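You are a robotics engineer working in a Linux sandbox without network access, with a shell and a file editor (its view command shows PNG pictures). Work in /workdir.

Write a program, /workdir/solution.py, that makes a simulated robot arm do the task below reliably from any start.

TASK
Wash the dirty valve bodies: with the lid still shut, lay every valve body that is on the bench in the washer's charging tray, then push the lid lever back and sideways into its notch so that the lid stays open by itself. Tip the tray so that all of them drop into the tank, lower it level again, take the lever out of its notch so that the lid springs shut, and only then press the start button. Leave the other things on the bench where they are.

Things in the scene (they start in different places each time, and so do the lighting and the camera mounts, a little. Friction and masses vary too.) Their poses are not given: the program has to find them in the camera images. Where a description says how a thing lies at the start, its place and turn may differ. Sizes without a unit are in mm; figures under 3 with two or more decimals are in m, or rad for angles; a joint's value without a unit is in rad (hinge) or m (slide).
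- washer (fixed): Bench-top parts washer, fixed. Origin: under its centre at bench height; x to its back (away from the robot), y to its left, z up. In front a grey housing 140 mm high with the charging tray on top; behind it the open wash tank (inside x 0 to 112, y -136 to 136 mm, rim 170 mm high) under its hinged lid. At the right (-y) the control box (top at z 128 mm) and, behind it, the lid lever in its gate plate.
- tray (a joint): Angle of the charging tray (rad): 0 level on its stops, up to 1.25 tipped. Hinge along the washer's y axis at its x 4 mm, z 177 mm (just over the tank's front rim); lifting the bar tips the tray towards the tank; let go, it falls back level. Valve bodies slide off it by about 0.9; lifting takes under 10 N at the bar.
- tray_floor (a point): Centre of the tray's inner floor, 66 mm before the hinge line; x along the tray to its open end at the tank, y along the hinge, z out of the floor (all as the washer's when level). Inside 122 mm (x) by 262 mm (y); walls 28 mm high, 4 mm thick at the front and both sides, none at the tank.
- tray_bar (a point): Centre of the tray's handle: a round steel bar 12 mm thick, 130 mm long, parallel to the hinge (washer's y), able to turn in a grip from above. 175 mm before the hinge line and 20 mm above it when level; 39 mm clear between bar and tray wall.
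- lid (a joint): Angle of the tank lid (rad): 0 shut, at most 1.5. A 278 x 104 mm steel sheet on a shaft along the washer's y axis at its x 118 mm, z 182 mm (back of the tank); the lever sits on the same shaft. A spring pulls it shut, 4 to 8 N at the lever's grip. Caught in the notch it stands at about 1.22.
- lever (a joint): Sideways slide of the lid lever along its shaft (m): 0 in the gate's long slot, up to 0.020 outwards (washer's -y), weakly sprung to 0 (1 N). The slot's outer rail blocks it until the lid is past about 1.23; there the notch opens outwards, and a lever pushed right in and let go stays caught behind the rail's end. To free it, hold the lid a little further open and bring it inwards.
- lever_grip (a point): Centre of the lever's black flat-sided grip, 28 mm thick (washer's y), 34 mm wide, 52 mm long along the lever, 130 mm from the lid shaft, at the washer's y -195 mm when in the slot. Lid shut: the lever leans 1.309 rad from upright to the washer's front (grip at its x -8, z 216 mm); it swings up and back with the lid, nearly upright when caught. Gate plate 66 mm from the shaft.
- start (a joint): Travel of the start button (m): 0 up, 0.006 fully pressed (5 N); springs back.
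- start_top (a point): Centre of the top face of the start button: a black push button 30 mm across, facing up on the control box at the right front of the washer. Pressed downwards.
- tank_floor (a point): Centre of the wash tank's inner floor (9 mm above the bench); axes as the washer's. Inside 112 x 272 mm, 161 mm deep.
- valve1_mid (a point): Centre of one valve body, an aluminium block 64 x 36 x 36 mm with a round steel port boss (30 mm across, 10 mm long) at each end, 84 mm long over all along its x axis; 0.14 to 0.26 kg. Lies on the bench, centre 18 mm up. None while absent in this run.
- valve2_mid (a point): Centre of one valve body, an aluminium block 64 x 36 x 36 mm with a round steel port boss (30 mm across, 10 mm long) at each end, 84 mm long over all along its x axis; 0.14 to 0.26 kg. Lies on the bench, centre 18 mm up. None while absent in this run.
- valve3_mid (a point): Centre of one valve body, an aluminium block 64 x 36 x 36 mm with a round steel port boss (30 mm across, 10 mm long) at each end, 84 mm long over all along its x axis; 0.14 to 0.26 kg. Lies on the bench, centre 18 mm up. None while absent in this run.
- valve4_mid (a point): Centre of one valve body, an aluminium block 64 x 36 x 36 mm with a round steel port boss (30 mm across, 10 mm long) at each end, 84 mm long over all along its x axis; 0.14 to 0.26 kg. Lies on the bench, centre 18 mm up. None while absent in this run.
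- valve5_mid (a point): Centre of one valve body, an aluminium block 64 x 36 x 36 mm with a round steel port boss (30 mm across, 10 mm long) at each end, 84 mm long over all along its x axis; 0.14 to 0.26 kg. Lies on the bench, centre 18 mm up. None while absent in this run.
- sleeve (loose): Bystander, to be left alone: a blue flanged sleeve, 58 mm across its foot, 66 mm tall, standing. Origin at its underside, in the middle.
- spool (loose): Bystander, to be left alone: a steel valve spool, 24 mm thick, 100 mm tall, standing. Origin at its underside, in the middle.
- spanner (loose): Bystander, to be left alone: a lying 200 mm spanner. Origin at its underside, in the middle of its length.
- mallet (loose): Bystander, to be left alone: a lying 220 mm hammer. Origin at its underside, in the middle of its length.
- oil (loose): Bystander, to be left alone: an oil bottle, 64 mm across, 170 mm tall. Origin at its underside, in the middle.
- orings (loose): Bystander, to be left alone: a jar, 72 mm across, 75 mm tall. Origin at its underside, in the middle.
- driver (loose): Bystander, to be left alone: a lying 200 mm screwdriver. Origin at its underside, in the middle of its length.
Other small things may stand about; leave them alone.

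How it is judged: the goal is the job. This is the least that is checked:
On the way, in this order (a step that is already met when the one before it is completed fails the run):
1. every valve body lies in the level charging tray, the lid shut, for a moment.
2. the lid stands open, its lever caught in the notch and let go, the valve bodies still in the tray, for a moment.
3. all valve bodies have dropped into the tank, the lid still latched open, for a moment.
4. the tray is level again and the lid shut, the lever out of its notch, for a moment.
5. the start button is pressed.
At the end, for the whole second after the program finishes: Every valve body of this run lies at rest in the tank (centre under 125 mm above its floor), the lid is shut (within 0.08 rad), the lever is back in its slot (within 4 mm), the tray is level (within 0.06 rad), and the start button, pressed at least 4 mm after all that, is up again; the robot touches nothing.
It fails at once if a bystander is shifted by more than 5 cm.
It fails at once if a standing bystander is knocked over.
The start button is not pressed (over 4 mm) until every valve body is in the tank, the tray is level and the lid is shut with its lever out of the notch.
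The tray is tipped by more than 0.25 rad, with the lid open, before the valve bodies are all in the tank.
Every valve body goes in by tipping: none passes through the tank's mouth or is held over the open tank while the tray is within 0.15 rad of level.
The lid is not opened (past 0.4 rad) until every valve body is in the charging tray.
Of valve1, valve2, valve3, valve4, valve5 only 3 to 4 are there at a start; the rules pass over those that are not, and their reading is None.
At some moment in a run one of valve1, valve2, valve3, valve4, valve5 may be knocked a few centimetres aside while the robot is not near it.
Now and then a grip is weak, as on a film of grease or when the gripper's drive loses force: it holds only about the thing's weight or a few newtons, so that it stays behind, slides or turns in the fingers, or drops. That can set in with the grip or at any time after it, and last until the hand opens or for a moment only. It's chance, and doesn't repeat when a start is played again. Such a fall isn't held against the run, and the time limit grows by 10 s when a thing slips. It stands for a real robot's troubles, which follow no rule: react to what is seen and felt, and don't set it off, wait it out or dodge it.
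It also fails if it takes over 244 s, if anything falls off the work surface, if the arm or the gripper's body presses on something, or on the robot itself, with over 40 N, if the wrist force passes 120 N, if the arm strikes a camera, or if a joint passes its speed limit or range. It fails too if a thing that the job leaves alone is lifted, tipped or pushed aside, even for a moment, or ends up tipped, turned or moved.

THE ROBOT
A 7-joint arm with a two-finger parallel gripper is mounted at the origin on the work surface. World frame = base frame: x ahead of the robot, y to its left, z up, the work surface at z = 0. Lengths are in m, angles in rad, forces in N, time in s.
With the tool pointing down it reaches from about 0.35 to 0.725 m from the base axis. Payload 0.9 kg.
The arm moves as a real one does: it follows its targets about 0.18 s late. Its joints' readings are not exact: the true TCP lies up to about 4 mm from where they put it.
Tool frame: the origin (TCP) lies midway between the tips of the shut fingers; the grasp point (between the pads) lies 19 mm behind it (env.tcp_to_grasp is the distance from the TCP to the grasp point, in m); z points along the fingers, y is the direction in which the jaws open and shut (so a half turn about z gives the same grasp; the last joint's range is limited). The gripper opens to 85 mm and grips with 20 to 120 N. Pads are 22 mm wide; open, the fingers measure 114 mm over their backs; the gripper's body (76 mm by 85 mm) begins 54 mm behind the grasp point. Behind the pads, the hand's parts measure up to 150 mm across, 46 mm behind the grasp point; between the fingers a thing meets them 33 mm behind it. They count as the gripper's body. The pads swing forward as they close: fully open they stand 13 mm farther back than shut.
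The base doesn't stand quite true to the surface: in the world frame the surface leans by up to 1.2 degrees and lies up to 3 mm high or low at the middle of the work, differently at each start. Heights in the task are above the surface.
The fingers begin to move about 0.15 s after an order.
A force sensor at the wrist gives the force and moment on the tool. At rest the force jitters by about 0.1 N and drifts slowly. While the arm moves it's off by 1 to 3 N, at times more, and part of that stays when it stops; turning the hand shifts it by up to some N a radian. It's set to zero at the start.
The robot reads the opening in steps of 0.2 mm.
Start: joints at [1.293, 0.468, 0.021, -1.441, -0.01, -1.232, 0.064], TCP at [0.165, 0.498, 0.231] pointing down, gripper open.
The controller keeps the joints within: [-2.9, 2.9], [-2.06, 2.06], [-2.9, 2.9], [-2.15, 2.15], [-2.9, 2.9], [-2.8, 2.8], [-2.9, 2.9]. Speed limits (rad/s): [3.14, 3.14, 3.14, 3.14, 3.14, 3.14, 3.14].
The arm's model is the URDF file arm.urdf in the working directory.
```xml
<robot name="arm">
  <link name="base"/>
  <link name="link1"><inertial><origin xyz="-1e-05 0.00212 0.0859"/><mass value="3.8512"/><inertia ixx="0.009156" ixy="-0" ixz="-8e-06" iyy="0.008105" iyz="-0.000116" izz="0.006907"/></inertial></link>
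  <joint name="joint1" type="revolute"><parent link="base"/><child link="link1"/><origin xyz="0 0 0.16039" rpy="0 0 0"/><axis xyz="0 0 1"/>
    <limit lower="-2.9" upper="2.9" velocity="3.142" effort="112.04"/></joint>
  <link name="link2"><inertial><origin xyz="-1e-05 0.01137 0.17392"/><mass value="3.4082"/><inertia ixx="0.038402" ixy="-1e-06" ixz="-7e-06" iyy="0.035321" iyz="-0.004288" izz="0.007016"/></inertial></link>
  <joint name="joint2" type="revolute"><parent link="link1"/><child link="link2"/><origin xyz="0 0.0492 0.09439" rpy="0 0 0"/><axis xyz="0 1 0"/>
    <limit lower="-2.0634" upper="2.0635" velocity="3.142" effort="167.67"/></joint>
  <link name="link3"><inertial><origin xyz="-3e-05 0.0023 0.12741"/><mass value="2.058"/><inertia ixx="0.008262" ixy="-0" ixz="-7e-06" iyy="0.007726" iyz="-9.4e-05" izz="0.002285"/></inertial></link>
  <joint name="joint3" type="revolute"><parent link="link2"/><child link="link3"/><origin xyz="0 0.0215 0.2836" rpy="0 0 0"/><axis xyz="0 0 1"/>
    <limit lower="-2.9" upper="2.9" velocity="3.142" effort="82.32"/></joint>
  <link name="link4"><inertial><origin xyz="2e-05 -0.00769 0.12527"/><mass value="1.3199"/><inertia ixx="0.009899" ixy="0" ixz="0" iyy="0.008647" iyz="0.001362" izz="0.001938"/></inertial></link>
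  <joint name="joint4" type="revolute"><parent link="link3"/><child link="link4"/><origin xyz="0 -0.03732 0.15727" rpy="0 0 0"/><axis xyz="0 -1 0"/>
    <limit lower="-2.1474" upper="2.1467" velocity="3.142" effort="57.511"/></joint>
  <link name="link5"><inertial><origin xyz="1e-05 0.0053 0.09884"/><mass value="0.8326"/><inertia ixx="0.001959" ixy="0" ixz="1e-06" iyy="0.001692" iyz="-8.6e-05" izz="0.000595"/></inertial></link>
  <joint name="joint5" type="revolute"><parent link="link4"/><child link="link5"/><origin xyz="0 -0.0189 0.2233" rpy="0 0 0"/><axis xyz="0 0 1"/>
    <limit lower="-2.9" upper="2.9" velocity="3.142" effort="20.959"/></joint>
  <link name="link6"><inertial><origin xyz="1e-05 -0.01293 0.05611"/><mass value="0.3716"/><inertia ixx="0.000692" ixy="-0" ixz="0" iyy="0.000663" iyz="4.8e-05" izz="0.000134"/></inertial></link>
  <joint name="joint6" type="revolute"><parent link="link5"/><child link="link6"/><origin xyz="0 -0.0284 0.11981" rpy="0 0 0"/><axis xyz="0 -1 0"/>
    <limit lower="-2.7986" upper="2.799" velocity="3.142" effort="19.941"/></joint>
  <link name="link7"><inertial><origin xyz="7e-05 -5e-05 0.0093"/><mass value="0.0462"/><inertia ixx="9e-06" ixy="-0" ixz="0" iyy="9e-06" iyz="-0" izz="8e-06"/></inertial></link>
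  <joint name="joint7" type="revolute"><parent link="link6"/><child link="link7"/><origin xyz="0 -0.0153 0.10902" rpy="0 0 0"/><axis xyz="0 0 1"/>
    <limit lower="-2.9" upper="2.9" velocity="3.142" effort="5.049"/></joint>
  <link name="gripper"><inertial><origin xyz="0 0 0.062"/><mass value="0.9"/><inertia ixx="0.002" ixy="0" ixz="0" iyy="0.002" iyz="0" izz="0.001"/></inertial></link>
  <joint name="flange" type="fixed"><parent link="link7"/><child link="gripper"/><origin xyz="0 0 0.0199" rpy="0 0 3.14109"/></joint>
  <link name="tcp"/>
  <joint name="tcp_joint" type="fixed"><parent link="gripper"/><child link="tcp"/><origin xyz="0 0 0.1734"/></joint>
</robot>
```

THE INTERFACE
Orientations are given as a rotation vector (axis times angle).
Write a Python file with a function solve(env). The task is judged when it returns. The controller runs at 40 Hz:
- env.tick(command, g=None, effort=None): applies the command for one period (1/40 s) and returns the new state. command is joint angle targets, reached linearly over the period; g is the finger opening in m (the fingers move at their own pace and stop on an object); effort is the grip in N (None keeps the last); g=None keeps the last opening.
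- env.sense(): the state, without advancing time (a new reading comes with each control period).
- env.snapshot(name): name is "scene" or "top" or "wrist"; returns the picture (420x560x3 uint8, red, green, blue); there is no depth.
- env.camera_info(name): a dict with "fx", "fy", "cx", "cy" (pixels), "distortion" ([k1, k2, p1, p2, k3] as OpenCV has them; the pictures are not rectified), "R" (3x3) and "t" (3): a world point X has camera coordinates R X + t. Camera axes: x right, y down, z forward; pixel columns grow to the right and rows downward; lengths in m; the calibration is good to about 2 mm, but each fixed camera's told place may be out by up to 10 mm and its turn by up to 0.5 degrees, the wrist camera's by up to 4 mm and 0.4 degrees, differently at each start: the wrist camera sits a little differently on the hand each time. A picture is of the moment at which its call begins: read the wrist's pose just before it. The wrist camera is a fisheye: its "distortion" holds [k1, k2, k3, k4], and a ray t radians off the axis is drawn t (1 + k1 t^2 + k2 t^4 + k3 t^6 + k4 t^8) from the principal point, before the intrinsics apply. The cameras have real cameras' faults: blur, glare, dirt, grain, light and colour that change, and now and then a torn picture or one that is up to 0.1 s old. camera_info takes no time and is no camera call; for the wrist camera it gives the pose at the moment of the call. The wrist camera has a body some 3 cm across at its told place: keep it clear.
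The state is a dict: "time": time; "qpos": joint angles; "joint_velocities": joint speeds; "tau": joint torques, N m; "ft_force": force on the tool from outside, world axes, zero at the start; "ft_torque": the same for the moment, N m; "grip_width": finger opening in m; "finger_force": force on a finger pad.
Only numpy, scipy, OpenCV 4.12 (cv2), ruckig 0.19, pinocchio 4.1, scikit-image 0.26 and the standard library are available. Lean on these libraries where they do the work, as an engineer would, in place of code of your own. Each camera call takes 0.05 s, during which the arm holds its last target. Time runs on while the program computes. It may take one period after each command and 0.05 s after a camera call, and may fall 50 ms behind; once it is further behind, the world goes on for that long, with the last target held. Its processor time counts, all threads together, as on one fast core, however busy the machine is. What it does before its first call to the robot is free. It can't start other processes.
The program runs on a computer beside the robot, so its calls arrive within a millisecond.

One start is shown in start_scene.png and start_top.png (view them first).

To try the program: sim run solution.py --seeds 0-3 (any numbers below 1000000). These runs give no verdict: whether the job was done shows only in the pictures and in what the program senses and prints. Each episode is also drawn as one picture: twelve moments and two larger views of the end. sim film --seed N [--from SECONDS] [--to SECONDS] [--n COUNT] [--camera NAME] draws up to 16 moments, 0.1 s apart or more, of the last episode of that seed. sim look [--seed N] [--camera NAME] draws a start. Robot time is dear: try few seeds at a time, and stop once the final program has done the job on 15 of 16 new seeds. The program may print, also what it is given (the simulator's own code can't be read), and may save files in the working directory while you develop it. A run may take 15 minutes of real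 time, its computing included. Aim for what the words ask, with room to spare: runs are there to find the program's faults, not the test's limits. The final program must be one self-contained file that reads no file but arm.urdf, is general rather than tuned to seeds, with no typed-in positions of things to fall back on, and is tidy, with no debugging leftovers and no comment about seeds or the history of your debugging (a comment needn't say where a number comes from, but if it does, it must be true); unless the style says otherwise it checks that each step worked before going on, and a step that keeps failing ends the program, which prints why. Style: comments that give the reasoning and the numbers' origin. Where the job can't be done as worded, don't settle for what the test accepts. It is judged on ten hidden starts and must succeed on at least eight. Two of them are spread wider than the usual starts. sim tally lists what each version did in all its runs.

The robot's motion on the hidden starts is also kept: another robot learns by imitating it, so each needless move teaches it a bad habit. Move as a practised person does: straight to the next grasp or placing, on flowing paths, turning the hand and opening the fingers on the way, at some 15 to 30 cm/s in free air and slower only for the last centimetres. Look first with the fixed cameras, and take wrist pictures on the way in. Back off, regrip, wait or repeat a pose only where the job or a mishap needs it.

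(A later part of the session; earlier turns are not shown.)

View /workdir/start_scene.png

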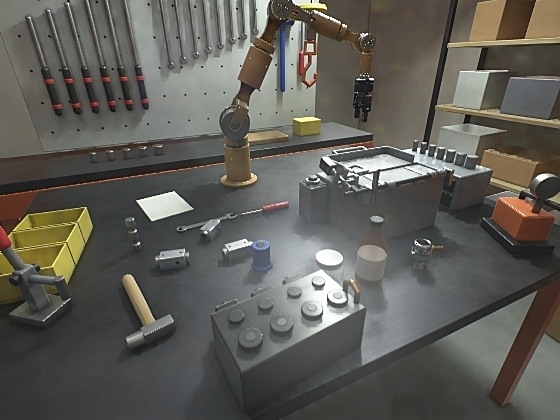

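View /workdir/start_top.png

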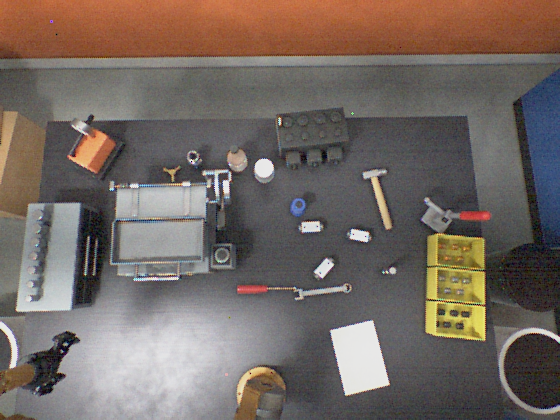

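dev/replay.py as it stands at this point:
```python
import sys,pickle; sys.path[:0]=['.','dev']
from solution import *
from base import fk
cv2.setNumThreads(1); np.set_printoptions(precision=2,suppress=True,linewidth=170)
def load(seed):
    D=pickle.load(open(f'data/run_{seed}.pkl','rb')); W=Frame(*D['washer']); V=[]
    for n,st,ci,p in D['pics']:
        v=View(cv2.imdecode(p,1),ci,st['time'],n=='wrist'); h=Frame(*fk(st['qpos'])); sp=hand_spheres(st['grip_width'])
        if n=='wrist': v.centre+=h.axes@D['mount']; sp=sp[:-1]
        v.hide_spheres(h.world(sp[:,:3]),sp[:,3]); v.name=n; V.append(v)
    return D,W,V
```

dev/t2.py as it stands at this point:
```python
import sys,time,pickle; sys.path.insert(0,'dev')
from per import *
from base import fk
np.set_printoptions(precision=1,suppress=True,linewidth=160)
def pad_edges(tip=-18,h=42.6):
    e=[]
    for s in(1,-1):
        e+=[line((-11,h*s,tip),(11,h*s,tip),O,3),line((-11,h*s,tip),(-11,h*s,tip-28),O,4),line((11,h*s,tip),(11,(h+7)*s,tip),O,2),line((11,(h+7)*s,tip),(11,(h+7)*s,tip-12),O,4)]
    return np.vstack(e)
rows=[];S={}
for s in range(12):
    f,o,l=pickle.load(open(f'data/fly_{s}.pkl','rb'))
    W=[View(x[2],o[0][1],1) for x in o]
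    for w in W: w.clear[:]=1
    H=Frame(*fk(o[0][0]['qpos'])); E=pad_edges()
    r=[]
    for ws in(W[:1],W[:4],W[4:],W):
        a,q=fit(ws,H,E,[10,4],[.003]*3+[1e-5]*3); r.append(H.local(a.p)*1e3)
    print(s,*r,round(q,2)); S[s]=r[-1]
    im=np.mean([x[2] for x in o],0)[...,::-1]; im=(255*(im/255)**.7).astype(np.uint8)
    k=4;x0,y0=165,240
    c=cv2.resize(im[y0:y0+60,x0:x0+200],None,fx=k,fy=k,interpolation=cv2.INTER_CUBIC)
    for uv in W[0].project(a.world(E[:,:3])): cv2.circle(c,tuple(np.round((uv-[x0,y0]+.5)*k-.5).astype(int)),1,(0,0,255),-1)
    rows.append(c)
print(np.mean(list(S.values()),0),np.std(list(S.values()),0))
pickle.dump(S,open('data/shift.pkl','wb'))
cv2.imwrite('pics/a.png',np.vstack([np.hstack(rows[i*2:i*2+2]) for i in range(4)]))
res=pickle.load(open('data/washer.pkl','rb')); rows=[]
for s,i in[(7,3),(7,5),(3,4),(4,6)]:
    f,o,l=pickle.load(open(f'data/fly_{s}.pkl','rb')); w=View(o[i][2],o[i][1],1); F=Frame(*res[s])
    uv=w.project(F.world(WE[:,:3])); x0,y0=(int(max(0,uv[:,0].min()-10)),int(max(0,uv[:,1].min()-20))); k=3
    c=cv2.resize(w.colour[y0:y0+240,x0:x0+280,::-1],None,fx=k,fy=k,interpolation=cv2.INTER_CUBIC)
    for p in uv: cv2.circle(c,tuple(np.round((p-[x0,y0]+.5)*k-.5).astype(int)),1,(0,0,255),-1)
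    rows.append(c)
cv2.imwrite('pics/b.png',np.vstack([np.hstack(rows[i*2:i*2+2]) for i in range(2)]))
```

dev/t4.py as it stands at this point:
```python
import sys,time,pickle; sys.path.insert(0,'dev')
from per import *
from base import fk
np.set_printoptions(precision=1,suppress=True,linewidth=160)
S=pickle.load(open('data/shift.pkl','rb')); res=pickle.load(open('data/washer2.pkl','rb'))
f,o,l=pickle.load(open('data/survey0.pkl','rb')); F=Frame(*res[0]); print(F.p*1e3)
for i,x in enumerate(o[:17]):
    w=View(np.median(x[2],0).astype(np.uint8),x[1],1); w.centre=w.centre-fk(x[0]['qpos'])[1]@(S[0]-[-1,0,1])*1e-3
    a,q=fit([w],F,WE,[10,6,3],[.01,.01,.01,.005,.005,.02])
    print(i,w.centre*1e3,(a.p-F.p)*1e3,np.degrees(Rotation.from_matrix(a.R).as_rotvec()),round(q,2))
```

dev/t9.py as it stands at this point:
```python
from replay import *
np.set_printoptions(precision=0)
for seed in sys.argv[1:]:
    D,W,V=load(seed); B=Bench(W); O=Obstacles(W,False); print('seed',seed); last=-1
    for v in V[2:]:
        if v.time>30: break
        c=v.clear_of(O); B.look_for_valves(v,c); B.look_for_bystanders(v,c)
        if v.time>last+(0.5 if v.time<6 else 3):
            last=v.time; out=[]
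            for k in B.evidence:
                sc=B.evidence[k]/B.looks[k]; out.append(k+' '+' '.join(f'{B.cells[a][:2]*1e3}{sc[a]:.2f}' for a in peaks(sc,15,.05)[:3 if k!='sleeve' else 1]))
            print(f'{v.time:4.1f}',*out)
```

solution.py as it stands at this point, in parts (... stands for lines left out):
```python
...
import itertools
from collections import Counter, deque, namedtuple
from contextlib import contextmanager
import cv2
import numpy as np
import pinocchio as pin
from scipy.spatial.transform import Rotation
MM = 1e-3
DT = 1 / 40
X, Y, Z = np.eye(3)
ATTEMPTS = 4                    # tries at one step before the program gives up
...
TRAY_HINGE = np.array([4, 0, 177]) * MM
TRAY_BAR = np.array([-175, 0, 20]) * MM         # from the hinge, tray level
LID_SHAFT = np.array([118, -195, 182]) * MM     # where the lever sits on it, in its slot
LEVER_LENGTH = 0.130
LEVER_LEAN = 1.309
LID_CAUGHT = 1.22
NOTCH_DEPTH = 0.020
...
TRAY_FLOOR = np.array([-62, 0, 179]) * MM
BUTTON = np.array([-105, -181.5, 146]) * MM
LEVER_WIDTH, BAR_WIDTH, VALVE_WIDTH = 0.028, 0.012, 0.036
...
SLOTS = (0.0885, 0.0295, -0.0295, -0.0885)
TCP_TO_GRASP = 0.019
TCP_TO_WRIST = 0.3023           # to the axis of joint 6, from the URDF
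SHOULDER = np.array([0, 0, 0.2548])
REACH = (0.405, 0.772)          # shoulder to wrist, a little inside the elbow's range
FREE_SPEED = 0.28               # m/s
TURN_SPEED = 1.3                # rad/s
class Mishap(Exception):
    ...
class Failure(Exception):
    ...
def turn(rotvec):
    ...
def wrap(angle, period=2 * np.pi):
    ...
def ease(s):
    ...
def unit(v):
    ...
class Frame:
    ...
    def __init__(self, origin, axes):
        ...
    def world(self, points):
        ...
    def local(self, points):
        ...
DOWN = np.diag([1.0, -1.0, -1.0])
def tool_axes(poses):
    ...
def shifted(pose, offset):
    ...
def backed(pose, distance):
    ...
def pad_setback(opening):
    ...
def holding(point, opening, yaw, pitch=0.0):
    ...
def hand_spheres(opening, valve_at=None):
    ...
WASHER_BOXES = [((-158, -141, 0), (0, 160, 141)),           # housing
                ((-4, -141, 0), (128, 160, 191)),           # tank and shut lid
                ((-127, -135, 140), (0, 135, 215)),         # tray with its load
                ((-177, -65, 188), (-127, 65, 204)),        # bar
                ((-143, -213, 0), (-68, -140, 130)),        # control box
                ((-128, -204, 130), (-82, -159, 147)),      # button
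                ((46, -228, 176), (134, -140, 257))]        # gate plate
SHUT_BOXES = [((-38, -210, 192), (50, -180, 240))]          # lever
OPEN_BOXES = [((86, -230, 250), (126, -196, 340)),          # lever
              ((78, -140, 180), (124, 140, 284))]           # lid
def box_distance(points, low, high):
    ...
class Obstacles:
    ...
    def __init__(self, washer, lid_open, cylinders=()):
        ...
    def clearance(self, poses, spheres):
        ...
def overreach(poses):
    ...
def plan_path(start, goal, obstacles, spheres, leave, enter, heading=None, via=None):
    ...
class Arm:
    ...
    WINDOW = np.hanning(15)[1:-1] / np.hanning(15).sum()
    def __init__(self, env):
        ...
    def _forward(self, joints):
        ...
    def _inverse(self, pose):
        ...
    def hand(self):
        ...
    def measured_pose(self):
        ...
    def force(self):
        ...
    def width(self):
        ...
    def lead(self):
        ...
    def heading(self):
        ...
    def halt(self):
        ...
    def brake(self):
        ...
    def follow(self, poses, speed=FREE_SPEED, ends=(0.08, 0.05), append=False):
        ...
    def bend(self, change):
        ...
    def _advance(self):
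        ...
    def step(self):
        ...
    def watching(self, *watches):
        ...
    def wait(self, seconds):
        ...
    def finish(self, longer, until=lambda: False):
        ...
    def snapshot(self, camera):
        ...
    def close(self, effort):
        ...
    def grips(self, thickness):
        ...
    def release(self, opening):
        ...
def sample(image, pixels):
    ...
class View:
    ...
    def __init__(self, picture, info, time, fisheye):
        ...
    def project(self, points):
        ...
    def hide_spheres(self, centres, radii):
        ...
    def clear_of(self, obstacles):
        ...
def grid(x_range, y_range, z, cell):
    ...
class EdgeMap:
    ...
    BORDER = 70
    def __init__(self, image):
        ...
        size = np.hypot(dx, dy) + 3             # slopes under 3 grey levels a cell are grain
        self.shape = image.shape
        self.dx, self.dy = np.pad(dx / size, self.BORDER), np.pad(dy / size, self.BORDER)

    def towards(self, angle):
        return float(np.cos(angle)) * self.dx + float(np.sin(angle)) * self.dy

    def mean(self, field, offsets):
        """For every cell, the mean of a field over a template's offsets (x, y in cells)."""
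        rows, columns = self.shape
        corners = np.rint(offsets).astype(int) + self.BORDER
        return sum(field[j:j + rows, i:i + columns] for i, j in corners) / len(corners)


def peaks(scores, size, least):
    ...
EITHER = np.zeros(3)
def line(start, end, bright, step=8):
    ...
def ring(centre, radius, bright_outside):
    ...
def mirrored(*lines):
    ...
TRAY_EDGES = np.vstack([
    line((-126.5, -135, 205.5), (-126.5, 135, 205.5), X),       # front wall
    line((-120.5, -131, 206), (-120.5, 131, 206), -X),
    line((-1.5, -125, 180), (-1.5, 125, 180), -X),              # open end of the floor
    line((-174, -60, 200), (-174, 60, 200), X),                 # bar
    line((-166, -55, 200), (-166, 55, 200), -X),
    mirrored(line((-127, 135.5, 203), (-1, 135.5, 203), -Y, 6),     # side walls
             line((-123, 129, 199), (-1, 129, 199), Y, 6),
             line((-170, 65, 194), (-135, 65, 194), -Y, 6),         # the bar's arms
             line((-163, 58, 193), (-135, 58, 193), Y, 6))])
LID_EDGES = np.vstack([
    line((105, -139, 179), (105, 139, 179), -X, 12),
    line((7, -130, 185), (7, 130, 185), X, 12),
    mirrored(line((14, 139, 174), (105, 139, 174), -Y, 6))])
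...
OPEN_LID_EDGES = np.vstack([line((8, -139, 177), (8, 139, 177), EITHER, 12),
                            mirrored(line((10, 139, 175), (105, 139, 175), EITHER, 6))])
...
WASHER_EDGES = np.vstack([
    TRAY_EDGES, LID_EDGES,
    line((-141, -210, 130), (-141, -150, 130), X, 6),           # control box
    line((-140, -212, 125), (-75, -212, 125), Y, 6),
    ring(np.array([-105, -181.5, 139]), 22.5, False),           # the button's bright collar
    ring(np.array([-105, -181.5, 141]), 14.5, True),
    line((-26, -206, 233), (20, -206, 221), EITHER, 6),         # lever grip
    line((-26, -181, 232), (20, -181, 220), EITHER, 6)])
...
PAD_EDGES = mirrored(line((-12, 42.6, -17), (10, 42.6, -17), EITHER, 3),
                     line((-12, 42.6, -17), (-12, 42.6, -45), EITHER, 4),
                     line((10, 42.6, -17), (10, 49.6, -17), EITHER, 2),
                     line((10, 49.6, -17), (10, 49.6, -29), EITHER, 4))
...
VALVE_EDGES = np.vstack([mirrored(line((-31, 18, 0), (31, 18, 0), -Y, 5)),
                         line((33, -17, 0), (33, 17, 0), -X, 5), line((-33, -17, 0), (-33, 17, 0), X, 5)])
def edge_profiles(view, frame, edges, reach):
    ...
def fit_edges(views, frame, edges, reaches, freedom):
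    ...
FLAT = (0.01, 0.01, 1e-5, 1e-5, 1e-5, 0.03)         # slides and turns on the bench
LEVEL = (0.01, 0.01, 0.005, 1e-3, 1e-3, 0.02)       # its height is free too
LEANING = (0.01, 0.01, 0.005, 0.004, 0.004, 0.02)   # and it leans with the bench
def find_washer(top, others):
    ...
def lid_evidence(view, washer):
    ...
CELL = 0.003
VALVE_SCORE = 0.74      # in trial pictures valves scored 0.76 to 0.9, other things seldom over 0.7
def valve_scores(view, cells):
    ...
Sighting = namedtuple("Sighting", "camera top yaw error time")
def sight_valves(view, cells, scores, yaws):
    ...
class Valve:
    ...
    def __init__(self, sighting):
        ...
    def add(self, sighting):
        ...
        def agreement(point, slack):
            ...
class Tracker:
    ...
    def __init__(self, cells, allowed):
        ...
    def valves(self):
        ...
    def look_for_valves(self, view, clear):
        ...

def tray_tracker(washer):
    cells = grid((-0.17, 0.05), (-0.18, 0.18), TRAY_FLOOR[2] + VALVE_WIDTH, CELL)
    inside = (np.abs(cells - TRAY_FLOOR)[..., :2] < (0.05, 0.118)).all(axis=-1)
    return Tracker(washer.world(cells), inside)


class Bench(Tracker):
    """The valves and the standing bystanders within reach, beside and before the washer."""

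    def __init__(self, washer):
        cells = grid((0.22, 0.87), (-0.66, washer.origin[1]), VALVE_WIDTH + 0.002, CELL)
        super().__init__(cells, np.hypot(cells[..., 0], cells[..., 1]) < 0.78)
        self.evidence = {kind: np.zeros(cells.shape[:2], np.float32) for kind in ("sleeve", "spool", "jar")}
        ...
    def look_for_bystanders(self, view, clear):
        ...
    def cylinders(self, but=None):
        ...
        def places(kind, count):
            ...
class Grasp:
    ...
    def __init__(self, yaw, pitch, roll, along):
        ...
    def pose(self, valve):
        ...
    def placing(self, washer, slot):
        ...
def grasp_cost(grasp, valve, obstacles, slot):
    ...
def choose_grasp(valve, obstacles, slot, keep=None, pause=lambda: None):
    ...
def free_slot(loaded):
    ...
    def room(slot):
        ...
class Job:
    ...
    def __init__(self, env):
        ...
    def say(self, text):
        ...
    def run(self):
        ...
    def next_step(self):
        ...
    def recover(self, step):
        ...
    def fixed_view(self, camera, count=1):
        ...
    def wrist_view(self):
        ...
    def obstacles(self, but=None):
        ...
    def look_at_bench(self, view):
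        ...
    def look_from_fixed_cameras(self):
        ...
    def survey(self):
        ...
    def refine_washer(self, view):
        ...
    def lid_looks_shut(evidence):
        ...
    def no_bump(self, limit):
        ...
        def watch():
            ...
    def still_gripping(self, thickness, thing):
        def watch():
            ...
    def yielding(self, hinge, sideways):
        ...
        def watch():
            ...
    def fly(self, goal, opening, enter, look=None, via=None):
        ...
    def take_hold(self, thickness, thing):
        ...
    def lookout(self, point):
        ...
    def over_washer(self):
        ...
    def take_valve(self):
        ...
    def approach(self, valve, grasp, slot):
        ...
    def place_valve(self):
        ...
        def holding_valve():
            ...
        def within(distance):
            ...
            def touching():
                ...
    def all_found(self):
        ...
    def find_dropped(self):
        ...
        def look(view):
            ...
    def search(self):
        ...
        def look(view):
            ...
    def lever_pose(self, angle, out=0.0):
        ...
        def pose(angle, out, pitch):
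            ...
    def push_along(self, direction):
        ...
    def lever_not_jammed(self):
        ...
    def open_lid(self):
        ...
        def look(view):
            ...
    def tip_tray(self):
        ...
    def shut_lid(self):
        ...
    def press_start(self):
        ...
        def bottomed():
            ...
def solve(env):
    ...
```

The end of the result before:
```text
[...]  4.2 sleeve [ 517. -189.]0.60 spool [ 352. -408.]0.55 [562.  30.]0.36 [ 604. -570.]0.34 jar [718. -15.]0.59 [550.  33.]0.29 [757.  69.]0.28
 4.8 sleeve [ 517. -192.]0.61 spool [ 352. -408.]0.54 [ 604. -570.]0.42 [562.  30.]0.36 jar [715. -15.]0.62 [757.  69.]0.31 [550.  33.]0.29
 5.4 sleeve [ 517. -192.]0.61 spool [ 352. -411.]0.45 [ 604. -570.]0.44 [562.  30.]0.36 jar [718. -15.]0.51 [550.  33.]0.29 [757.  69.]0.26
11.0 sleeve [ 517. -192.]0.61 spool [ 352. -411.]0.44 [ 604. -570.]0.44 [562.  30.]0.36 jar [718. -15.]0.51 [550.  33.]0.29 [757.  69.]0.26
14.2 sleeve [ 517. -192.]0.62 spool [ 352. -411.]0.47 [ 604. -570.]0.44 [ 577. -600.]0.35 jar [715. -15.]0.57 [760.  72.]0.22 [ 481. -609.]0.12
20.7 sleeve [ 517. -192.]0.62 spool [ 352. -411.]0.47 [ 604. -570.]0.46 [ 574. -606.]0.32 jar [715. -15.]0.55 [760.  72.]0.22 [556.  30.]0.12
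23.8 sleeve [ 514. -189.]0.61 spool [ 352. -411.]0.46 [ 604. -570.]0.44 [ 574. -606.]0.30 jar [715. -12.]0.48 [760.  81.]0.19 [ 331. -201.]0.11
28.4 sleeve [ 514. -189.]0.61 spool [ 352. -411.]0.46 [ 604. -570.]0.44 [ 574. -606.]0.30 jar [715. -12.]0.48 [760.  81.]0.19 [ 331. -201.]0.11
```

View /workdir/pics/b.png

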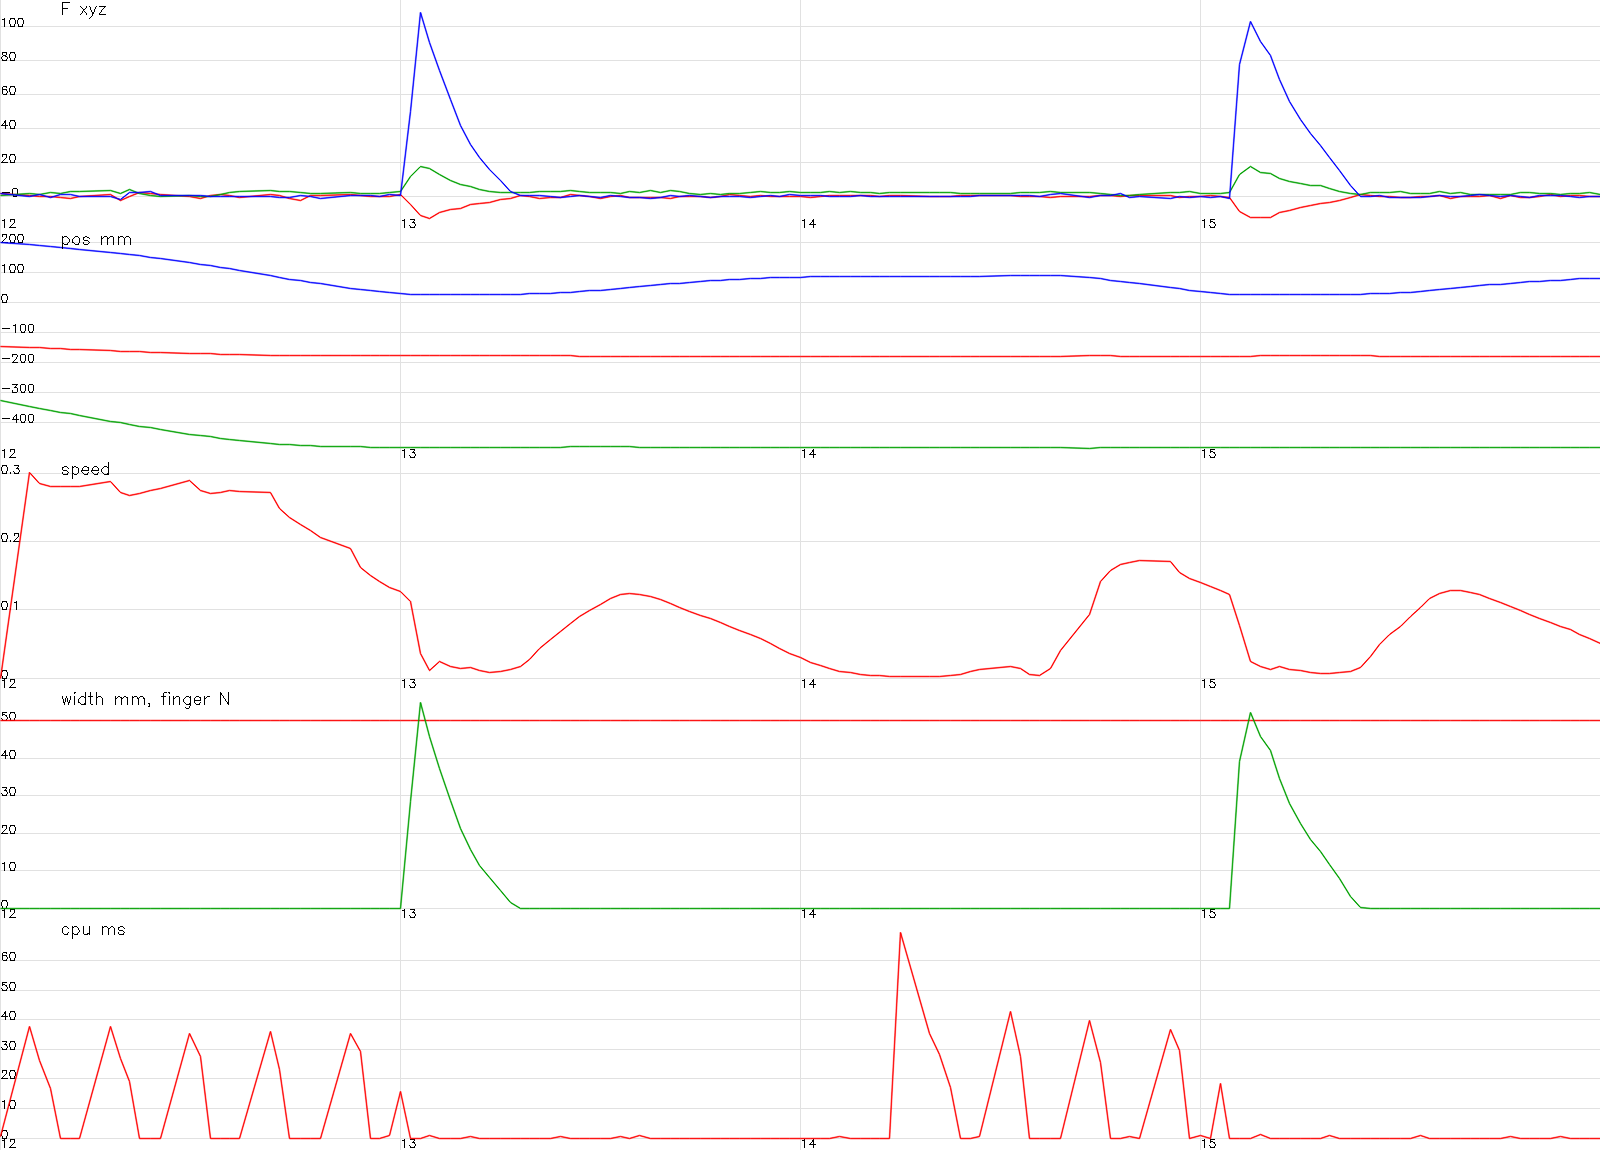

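```bash
cd /workdir; cat > dev/edit2.py <<'PY'
s=open('solution.py').read()
def rep(a,b):
    global s
    assert s.count(a)==1,(s.count(a),a); s=s.replace(a,b)
def between(a,b,new):
    global s
    i=s.index(a); j=s.index(b,i) if b else len(s); s=s[:i]+new+s[j:]
PY
cp dev/edit2.py dev/ed.py; cat >> dev/edit2.py <<'PY'
between("class Bench(Tracker):","# ------",'''def disc_scores(image, radius):
    """For each cell, how well a bright disc fits there (0 to 1)."""
    edges = EdgeMap(image)
    angles = np.arange(16) * np.pi / 8
    rim = [edges.mean(edges.dx, [offset]) * float(-np.cos(a)) + edges.mean(edges.dy, [offset]) * float(-np.sin(a))
           for a in angles for offset in [radius / CELL * np.array([np.cos(a), np.sin(a)])]]
    return np.maximum(sum(rim) / len(rim), 0) ** 2


class Bench(Tracker):
    """The valves and the standing bystanders within reach, beside and before the washer."""

    def __init__(self, washer):
        cells = grid((0.22, 0.87), (-0.66, washer.origin[1]), 0, CELL)
        super().__init__(cells, np.hypot(cells[..., 0], cells[..., 1]) < 0.78)
        self.level_with(washer)
        self.evidence = {kind: np.zeros(cells.shape[:2], np.float32) for kind in ("sleeve", "spool", "jar")}
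        self.looks = {kind: np.full(cells.shape[:2], 0.5, np.float32) for kind in self.evidence}

    def level_with(self, washer):
        """The washer stands on the bench, so its height and lean are the bench's."""
        self.cells[..., 2] += VALVE_WIDTH - washer.local(self.cells)[..., 2]

    def look_for_bystanders(self, view, clear):
        """Score each standing thing's top at its own height; only the true place agrees in all views."""
        pixels = {height: view.project(self.cells + (height - VALVE_WIDTH) * Z) for height in (0.008, 0.066, 0.08, 0.1)}
        # The sleeve is bluer than the bench and than its surroundings, both at its foot and at its top.
        blue = view.colour.astype(np.float32) @ np.float32([-0.5, -0.5, 1])
        sleeve = 1
        for height in (0.008, 0.066):
            flat = sample(blue, pixels[height])
            flat -= np.maximum(cv2.blur(flat, (61, 61)), np.median(flat[::5, ::5]))
            sleeve = sleeve * cv2.GaussianBlur(np.clip(flat / 25 - 0.2, 0, 1), (0, 0), 4)
        # The spool's top is a small disc, and its foot must show as some edge or other.
        foot = EdgeMap(sample(view.grey, pixels[0.008])).busyness()
        spool = disc_scores(sample(view.grey, pixels[0.1]), 0.012) * np.minimum(foot / 0.5, 1) ** 2
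        jar = disc_scores(sample(view.grey, pixels[0.08]), 0.033)
        # A wrist picture counts where it looks down steeply; a fixed camera's may be some cells out.
        below = view.centre - self.cells - 0.04 * Z
        steep = np.clip(2.5 * below[..., 2] / np.linalg.norm(below, axis=-1) - 1.25, 0, 1) if view.fisheye else 1
        for kind, score, height in (("sleeve", sleeve, 0.066), ("spool", spool, 0.1), ("jar", jar, 0.08)):
            if not view.fisheye and kind != "sleeve":
                score = cv2.GaussianBlur(cv2.dilate(score, np.ones((7, 7))), (0, 0), 1.5)
            weight = steep * sample(clear, pixels[height])
            self.evidence[kind] += weight * score
            self.looks[kind] += weight

    def cylinders(self, but=None):
        """Everything on the bench except one valve, as (x, y, radius, top) cylinders."""
        def places(kind, least, count):
            scores = self.evidence[kind] / self.looks[kind]
            found = (self.cells[at] - VALVE_WIDTH * Z for at in peaks(scores, 15, least))
            free = (p for p in found if all(np.linalg.norm((p - v.top)[:2]) > 0.045 for v in self.valves))
            return itertools.islice(free, count)

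        # The jar's lid and the bottle's shoulder look alike, so both count as bottles.
        shapes = (("sleeve", 0.1, 1, ((0.023, 0.067), (0.03, 0.012))),
                  ("spool", 0.3, 2, ((0.014, 0.102),)),
                  ("jar", 0.3, 2, ((0.037, 0.095), (0.02, 0.172))))
        found = [(x, y, radius, z + height) for kind, least, count, shape in shapes
                 for x, y, z in places(kind, least, count) for radius, height in shape]
        for valve in self.valves:
            if valve is not but:
                found += [(*(valve.top + x * turn(valve.yaw * Z)[:, 0])[:2], 0.02, valve.top[2])
                          for x in (-0.024, 0, 0.024)]
        return np.reshape(found, (-1, 4))


''')
rep('''    def mean(self, field, offsets):''','''    def busyness(self):
        """How much edge there is round each cell, 0 to 1."""
        inner = slice(self.BORDER, -self.BORDER)
        return cv2.GaussianBlur(np.hypot(self.dx[inner, inner], self.dy[inner, inner]), (0, 0), 3)

    def mean(self, field, offsets):''')
open('solution.py','w').write(s)
PY
python dev/edit2.py
cat > dev/t10.py <<'E'
from replay import *
import time
np.set_printoptions(precision=0)
S=pickle.load(open('data/shift.pkl','rb')); res=pickle.load(open('data/washer2.pkl','rb'))
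def show(B,t):
    out=[]
    for k in B.evidence:
        sc=B.evidence[k]/B.looks[k]; out.append(k+' '+' '.join(f'{B.cells[a][:2]*1e3}{sc[a]:.2f}' for a in peaks(sc,15,.02)[:3 if k!='sleeve' else 2]))
    print(f'{t:4.1f}',*out)
for s in range(12):
    f,o,l=pickle.load(open(f'data/fly_{s}.pkl','rb')); W=Frame(*res[s]); B=Bench(W); O=Obstacles(W,False); print('fly',s)
    V=[View(np.median(f[c][1],0).astype(np.uint8),f[c][0],0,False) for c in('top','scene')]
    for x in o[1:]:
        v=View(x[2],x[1],0,True); h=Frame(*fk(x[0]['qpos'])); v.centre-=h.axes@(S[s]-[-1,0,1])*1e-3; sp=hand_spheres(.085); sp=sp[sp[:,2]>-.13]; v.hide_spheres(h.world(sp[:,:3]),sp[:,3]); V.append(v)
    for i,v in enumerate(V):
        c=v.clear_of(O); t=time.time(); B.look_for_bystanders(v,c); t=time.time()-t
        if i in(1,10): show(B,i)
print(t)
for seed in sys.argv[1:]:
    D,W,V=load(seed); B=Bench(W); O=Obstacles(W,False); print('seed',seed); last=0
    for v in [V[2]]+V[7:]:
        if v.time>30: break
        B.look_for_bystanders(v,v.clear_of(O))
        if v.time>last+4: last=v.time; show(B,v.time)
ims=[]
for seed in sys.argv[1:]:
    D,W,V=load(seed); T=[v for v in V if v.name=='top']; a,b=[cv2.resize(v.colour[140:310,190:420,::-1],None,fx=2.5,fy=2.5) for v in (T[0],T[-1])]
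    n=lambda x:(x.mean(2)-x.mean())/x.std()*50+128
    ims.append(np.dstack([n(a),n(a),n(b)]).clip(0,255).astype(np.uint8))
v=[v for v in V if v.time>14 and v.fisheye][0]; im=v.colour[...,::-1].copy(); im[cv2.Canny(v.clear*255,1,2)>0]=(0,0,255)
cv2.imwrite('pics/a.png',np.hstack(ims)); cv2.imwrite('pics/b.png',cv2.resize(im,None,fx=2,fy=2))
E
sed -i "s/sp=sp\[:-1\]/sp=sp[sp[:,2]>-.13]/" dev/replay.py; python dev/t10.py 0 4 11
```

View /workdir/pics/a.png

View /workdir/pics/b.png

```text
fly 0
 1.0 sleeve [508. -72.]0.60 [685. 222.]0.03 spool [ 415. -429.]0.61 [676. 222.]0.37 [ 556. -420.]0.33 jar [691. -42.]0.66 [775.  93.]0.54 [520. -30.]0.19
10.0 sleeve [514. -84.]0.42 [685. 222.]0.03 spool [ 418. -420.]0.56 [676. 222.]0.37 [427.  81.]0.27 jar [682. -45.]0.62 [778.  87.]0.42 [526. -33.]0.14
fly 1
 1.0 sleeve [ 658. -309.]0.36 [697. 225.]0.03 spool [ 349. -390.]0.37 [700.  90.]0.35 [664. 282.]0.33 jar [709. -27.]0.37 [751.  81.]0.25 [ 520. -279.]0.17
10.0 sleeve [ 637. -294.]0.53 [697. 225.]0.02 spool [ 364. -393.]0.41 [664. 282.]0.33 [ 556. -627.]0.25 jar [709. -36.]0.58 [742.  78.]0.30 [ 571. -585.]0.14
fly 2
 1.0 sleeve [ 586. -156.]0.53 [748. 207.]0.02 spool [ 424. -393.]0.38 [ 502. -387.]0.35 [ 667. -108.]0.33 jar [736. -42.]0.67 [787.  78.]0.44 [ 790. -195.]0.23
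10.0 sleeve [ 580. -150.]0.45 [748. 207.]0.02 spool [ 406. -387.]0.46 [ 565. -630.]0.27 [ 274. -639.]0.26 jar [715. -42.]0.52 [775.  81.]0.43 [ 490. -357.]0.12
fly 3
 1.0 sleeve [ 550. -165.]0.49 [667. 249.]0.05 spool [ 403. -417.]0.35 [ 466. -411.]0.34 [ 562. -633.]0.34 jar [727. -42.]0.61 [793.  81.]0.48 [565. -54.]0.16
10.0 sleeve [ 544. -162.]0.50 [667. 252.]0.04 spool [ 364. -405.]0.37 [ 562. -633.]0.35 [ 745. -120.]0.24 jar [712. -33.]0.61 [787.  87.]0.41 [262. -60.]0.15
fly 4
 1.0 sleeve [ 523. -195.]0.34 [ 307. -231.]0.04 spool [ 394. -438.]0.57 [ 589. -573.]0.33 [ 256. -585.]0.32 jar [793.  42.]0.49 [ 589. -162.]0.17 [ 349. -594.]0.16
10.0 sleeve [ 529. -192.]0.50 [ 304. -228.]0.03 spool [ 400. -432.]0.54 [ 592. -570.]0.35 [ 256. -585.]0.32 jar [793.  42.]0.49 [745. -30.]0.38 [709. -57.]0.20
fly 5
 1.0 sleeve [ 451. -132.]0.54 [739. 135.]0.03 spool [ 412. -405.]0.49 [763.  78.]0.33 [ 697. -453.]0.33 jar [730. -51.]0.66 [802.  72.]0.54 [ 688. -327.]0.16
10.0 sleeve [ 445. -129.]0.59 [739. 135.]0.03 spool [ 409. -396.]0.50 [ 259. -621.]0.30 [ 589. -282.]0.27 jar [718. -45.]0.50 [796.  72.]0.43 [ 544. -591.]0.12
fly 6
 1.0 sleeve [ 517. -210.]0.27 [364. -63.]0.03 spool [ 373. -378.]0.37 [ 610. -570.]0.34 [754.  69.]0.33 jar [742.   6.]0.68 [796.  75.]0.49 [ 556. -588.]0.17
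10.0 sleeve [ 523. -198.]0.45 [388.  66.]0.02 spool [ 370. -366.]0.53 [ 271. -600.]0.31 [ 607. -564.]0.31 jar [733.   6.]0.68 [793.  75.]0.45 [ 259. -627.]0.16
fly 7
 1.0 sleeve [ 511. -249.]0.50 [796. 243.]0.03 spool [ 403. -417.]0.47 [ 562. -627.]0.31 [ 568. -576.]0.28 jar [754. -24.]0.61 [832.  93.]0.30 [ 664. -228.]0.15
10.0 sleeve [ 505. -246.]0.60 [796. 243.]0.02 spool [ 400. -411.]0.49 [ 562. -627.]0.32 [ 646. -207.]0.29 jar [745. -24.]0.37 [826.  93.]0.28 [ 658. -222.]0.24
fly 8
 1.0 sleeve [ 556. -249.]0.33 [ 499. -237.]0.25 spool [ 772. -414.]0.39 [ 397. -399.]0.36 [736. 135.]0.34 jar [745. -18.]0.50 [823.  51.]0.24 [ 682. -141.]0.21
10.0 sleeve [ 508. -231.]0.41 [ 370. -234.]0.02 spool [ 400. -390.]0.51 [736. 135.]0.34 [ 556. -627.]0.31 jar [700.  -9.]0.66 [781.  18.]0.37 [817.  48.]0.32
fly 9
 1.0 sleeve [ 439. -108.]0.54 [709. 216.]0.06 spool [ 382. -423.]0.57 [730. 165.]0.37 [826. -96.]0.35 jar [814.  75.]0.40 [739. 114.]0.32 [ 796. -192.]0.17
10.0 sleeve [436. -99.]0.49 [709. 216.]0.06 spool [ 373. -420.]0.52 [730. 171.]0.35 [697. 228.]0.35 jar [718. 108.]0.56 [808.  75.]0.41 [ 553. -579.]0.14
fly 10
 1.0 sleeve [ 535. -243.]0.51 [724.  57.]0.04 spool [ 403. -396.]0.50 [718. 123.]0.34 [ 745. -417.]0.32 jar [757. -18.]0.61 [757.  81.]0.35 [ 562. -150.]0.18
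10.0 sleeve [ 529. -237.]0.61 [724. 117.]0.03 spool [ 400. -393.]0.56 [718. 123.]0.34 [ 565. -381.]0.27 jar [748. -21.]0.68 [757.  78.]0.35 [ 469. -624.]0.12
fly 11
 1.0 sleeve [ 523. -195.]0.42 spool [ 376. -414.]0.30 [ 541. -630.]0.29 [ 829. -111.]0.29 jar [736. -18.]0.58 [778.  72.]0.26 [751.  75.]0.24
10.0 sleeve [ 520. -189.]0.52 spool [ 358. -402.]0.39 [562.  24.]0.38 [ 547. -630.]0.30 jar [715. -12.]0.48 [754.  78.]0.26 [727.  36.]0.17
0.02661275863647461
seed 0
 4.0 sleeve [514. -63.]0.58 [682. 225.]0.04 spool [ 415. -432.]0.56 [673. 225.]0.38 [694. 165.]0.31 jar [682. -39.]0.64 [778.  90.]0.48 [ 547. -132.]0.13
 8.4 sleeve [514. -66.]0.49 [682. 222.]0.04 spool [ 415. -432.]0.60 [673. 225.]0.46 [694. 165.]0.34 jar [685. -42.]0.62 [778.  90.]0.50 [ 358. -219.]0.13
12.6 sleeve [511. -63.]0.57 [682. 222.]0.04 spool [ 415. -432.]0.62 [673. 225.]0.46 [ 490. -579.]0.29 jar [685. -42.]0.60 [778.  93.]0.47 [ 475. -600.]0.14
17.9 sleeve [511. -63.]0.56 [685. 222.]0.04 spool [ 415. -432.]0.66 [673. 225.]0.49 [ 490. -579.]0.29 jar [685. -42.]0.60 [778.  93.]0.50 [ 475. -600.]0.14
24.0 sleeve [508. -63.]0.56 [682. 222.]0.05 spool [ 415. -432.]0.67 [673. 225.]0.51 [ 490. -579.]0.30 jar [685. -42.]0.56 [778.  93.]0.49 [ 475. -600.]0.14
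28.1 sleeve [508. -63.]0.53 [682. 222.]0.05 spool [ 415. -426.]0.58 [673. 225.]0.51 [ 490. -579.]0.28 jar [685. -42.]0.61 [778.  93.]0.47 [ 475. -600.]0.14
seed 4
 4.0 sleeve [ 529. -198.]0.56 [ 307. -231.]0.04 spool [ 391. -438.]0.58 [ 586. -576.]0.34 [ 436. -612.]0.31 jar [796.  42.]0.48 [ 466. -600.]0.17 [ 346. -615.]0.17
 8.1 sleeve [ 535. -198.]0.51 [ 307. -231.]0.04 spool [ 391. -438.]0.65 [ 586. -576.]0.38 [766. -21.]0.36 jar [796.  42.]0.54 [ 466. -600.]0.19 [ 346. -615.]0.18
12.2 sleeve [ 526. -192.]0.52 [ 307. -231.]0.03 spool [ 397. -435.]0.57 [ 586. -576.]0.37 [ 436. -615.]0.33 jar [799.  42.]0.55 [742. -30.]0.28 [ 466. -600.]0.19
16.4 sleeve [ 526. -201.]0.53 [ 307. -231.]0.03 spool [ 400. -432.]0.64 [ 586. -573.]0.37 [796.  33.]0.33 jar [799.  42.]0.55 [742. -30.]0.30 [ 469. -597.]0.18
22.4 sleeve [ 523. -207.]0.55 [ 307. -231.]0.04 spool [ 400. -432.]0.70 [ 586. -576.]0.36 [ 568. -600.]0.36 jar [799.  42.]0.55 [742. -30.]0.30 [ 346. -618.]0.21
26.5 sleeve [ 529. -201.]0.54 [ 307. -231.]0.03 spool [ 400. -432.]0.69 [ 589. -576.]0.38 [742.   0.]0.36 jar [799.  42.]0.56 [742. -30.]0.30 [ 346. -618.]0.19
seed 11
 4.2 sleeve [ 520. -189.]0.56 spool [ 358. -402.]0.36 [562.  30.]0.31 [ 547. -630.]0.30 jar [718. -12.]0.52 [550.  33.]0.25 [757.  75.]0.25
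11.0 sleeve [ 520. -189.]0.55 spool [ 361. -405.]0.33 [ 547. -630.]0.31 [562.  30.]0.31 jar [718. -15.]0.55 [757.  75.]0.27 [550.  33.]0.25
15.2 sleeve [ 520. -189.]0.59 spool [ 361. -405.]0.40 [ 547. -630.]0.35 [ 604. -564.]0.33 jar [715. -15.]0.58 [760.  78.]0.24 [556.  30.]0.12
20.7 sleeve [ 520. -189.]0.58 spool [ 358. -405.]0.38 [ 547. -630.]0.34 [ 604. -564.]0.32 jar [715. -15.]0.58 [760.  78.]0.25 [ 457. -606.]0.12
28.4 sleeve [ 517. -189.]0.57 spool [ 358. -405.]0.37 [ 547. -630.]0.34 [ 604. -564.]0.32 jar [715. -12.]0.54 [760.  81.]0.25 [ 454. -606.]0.13
```

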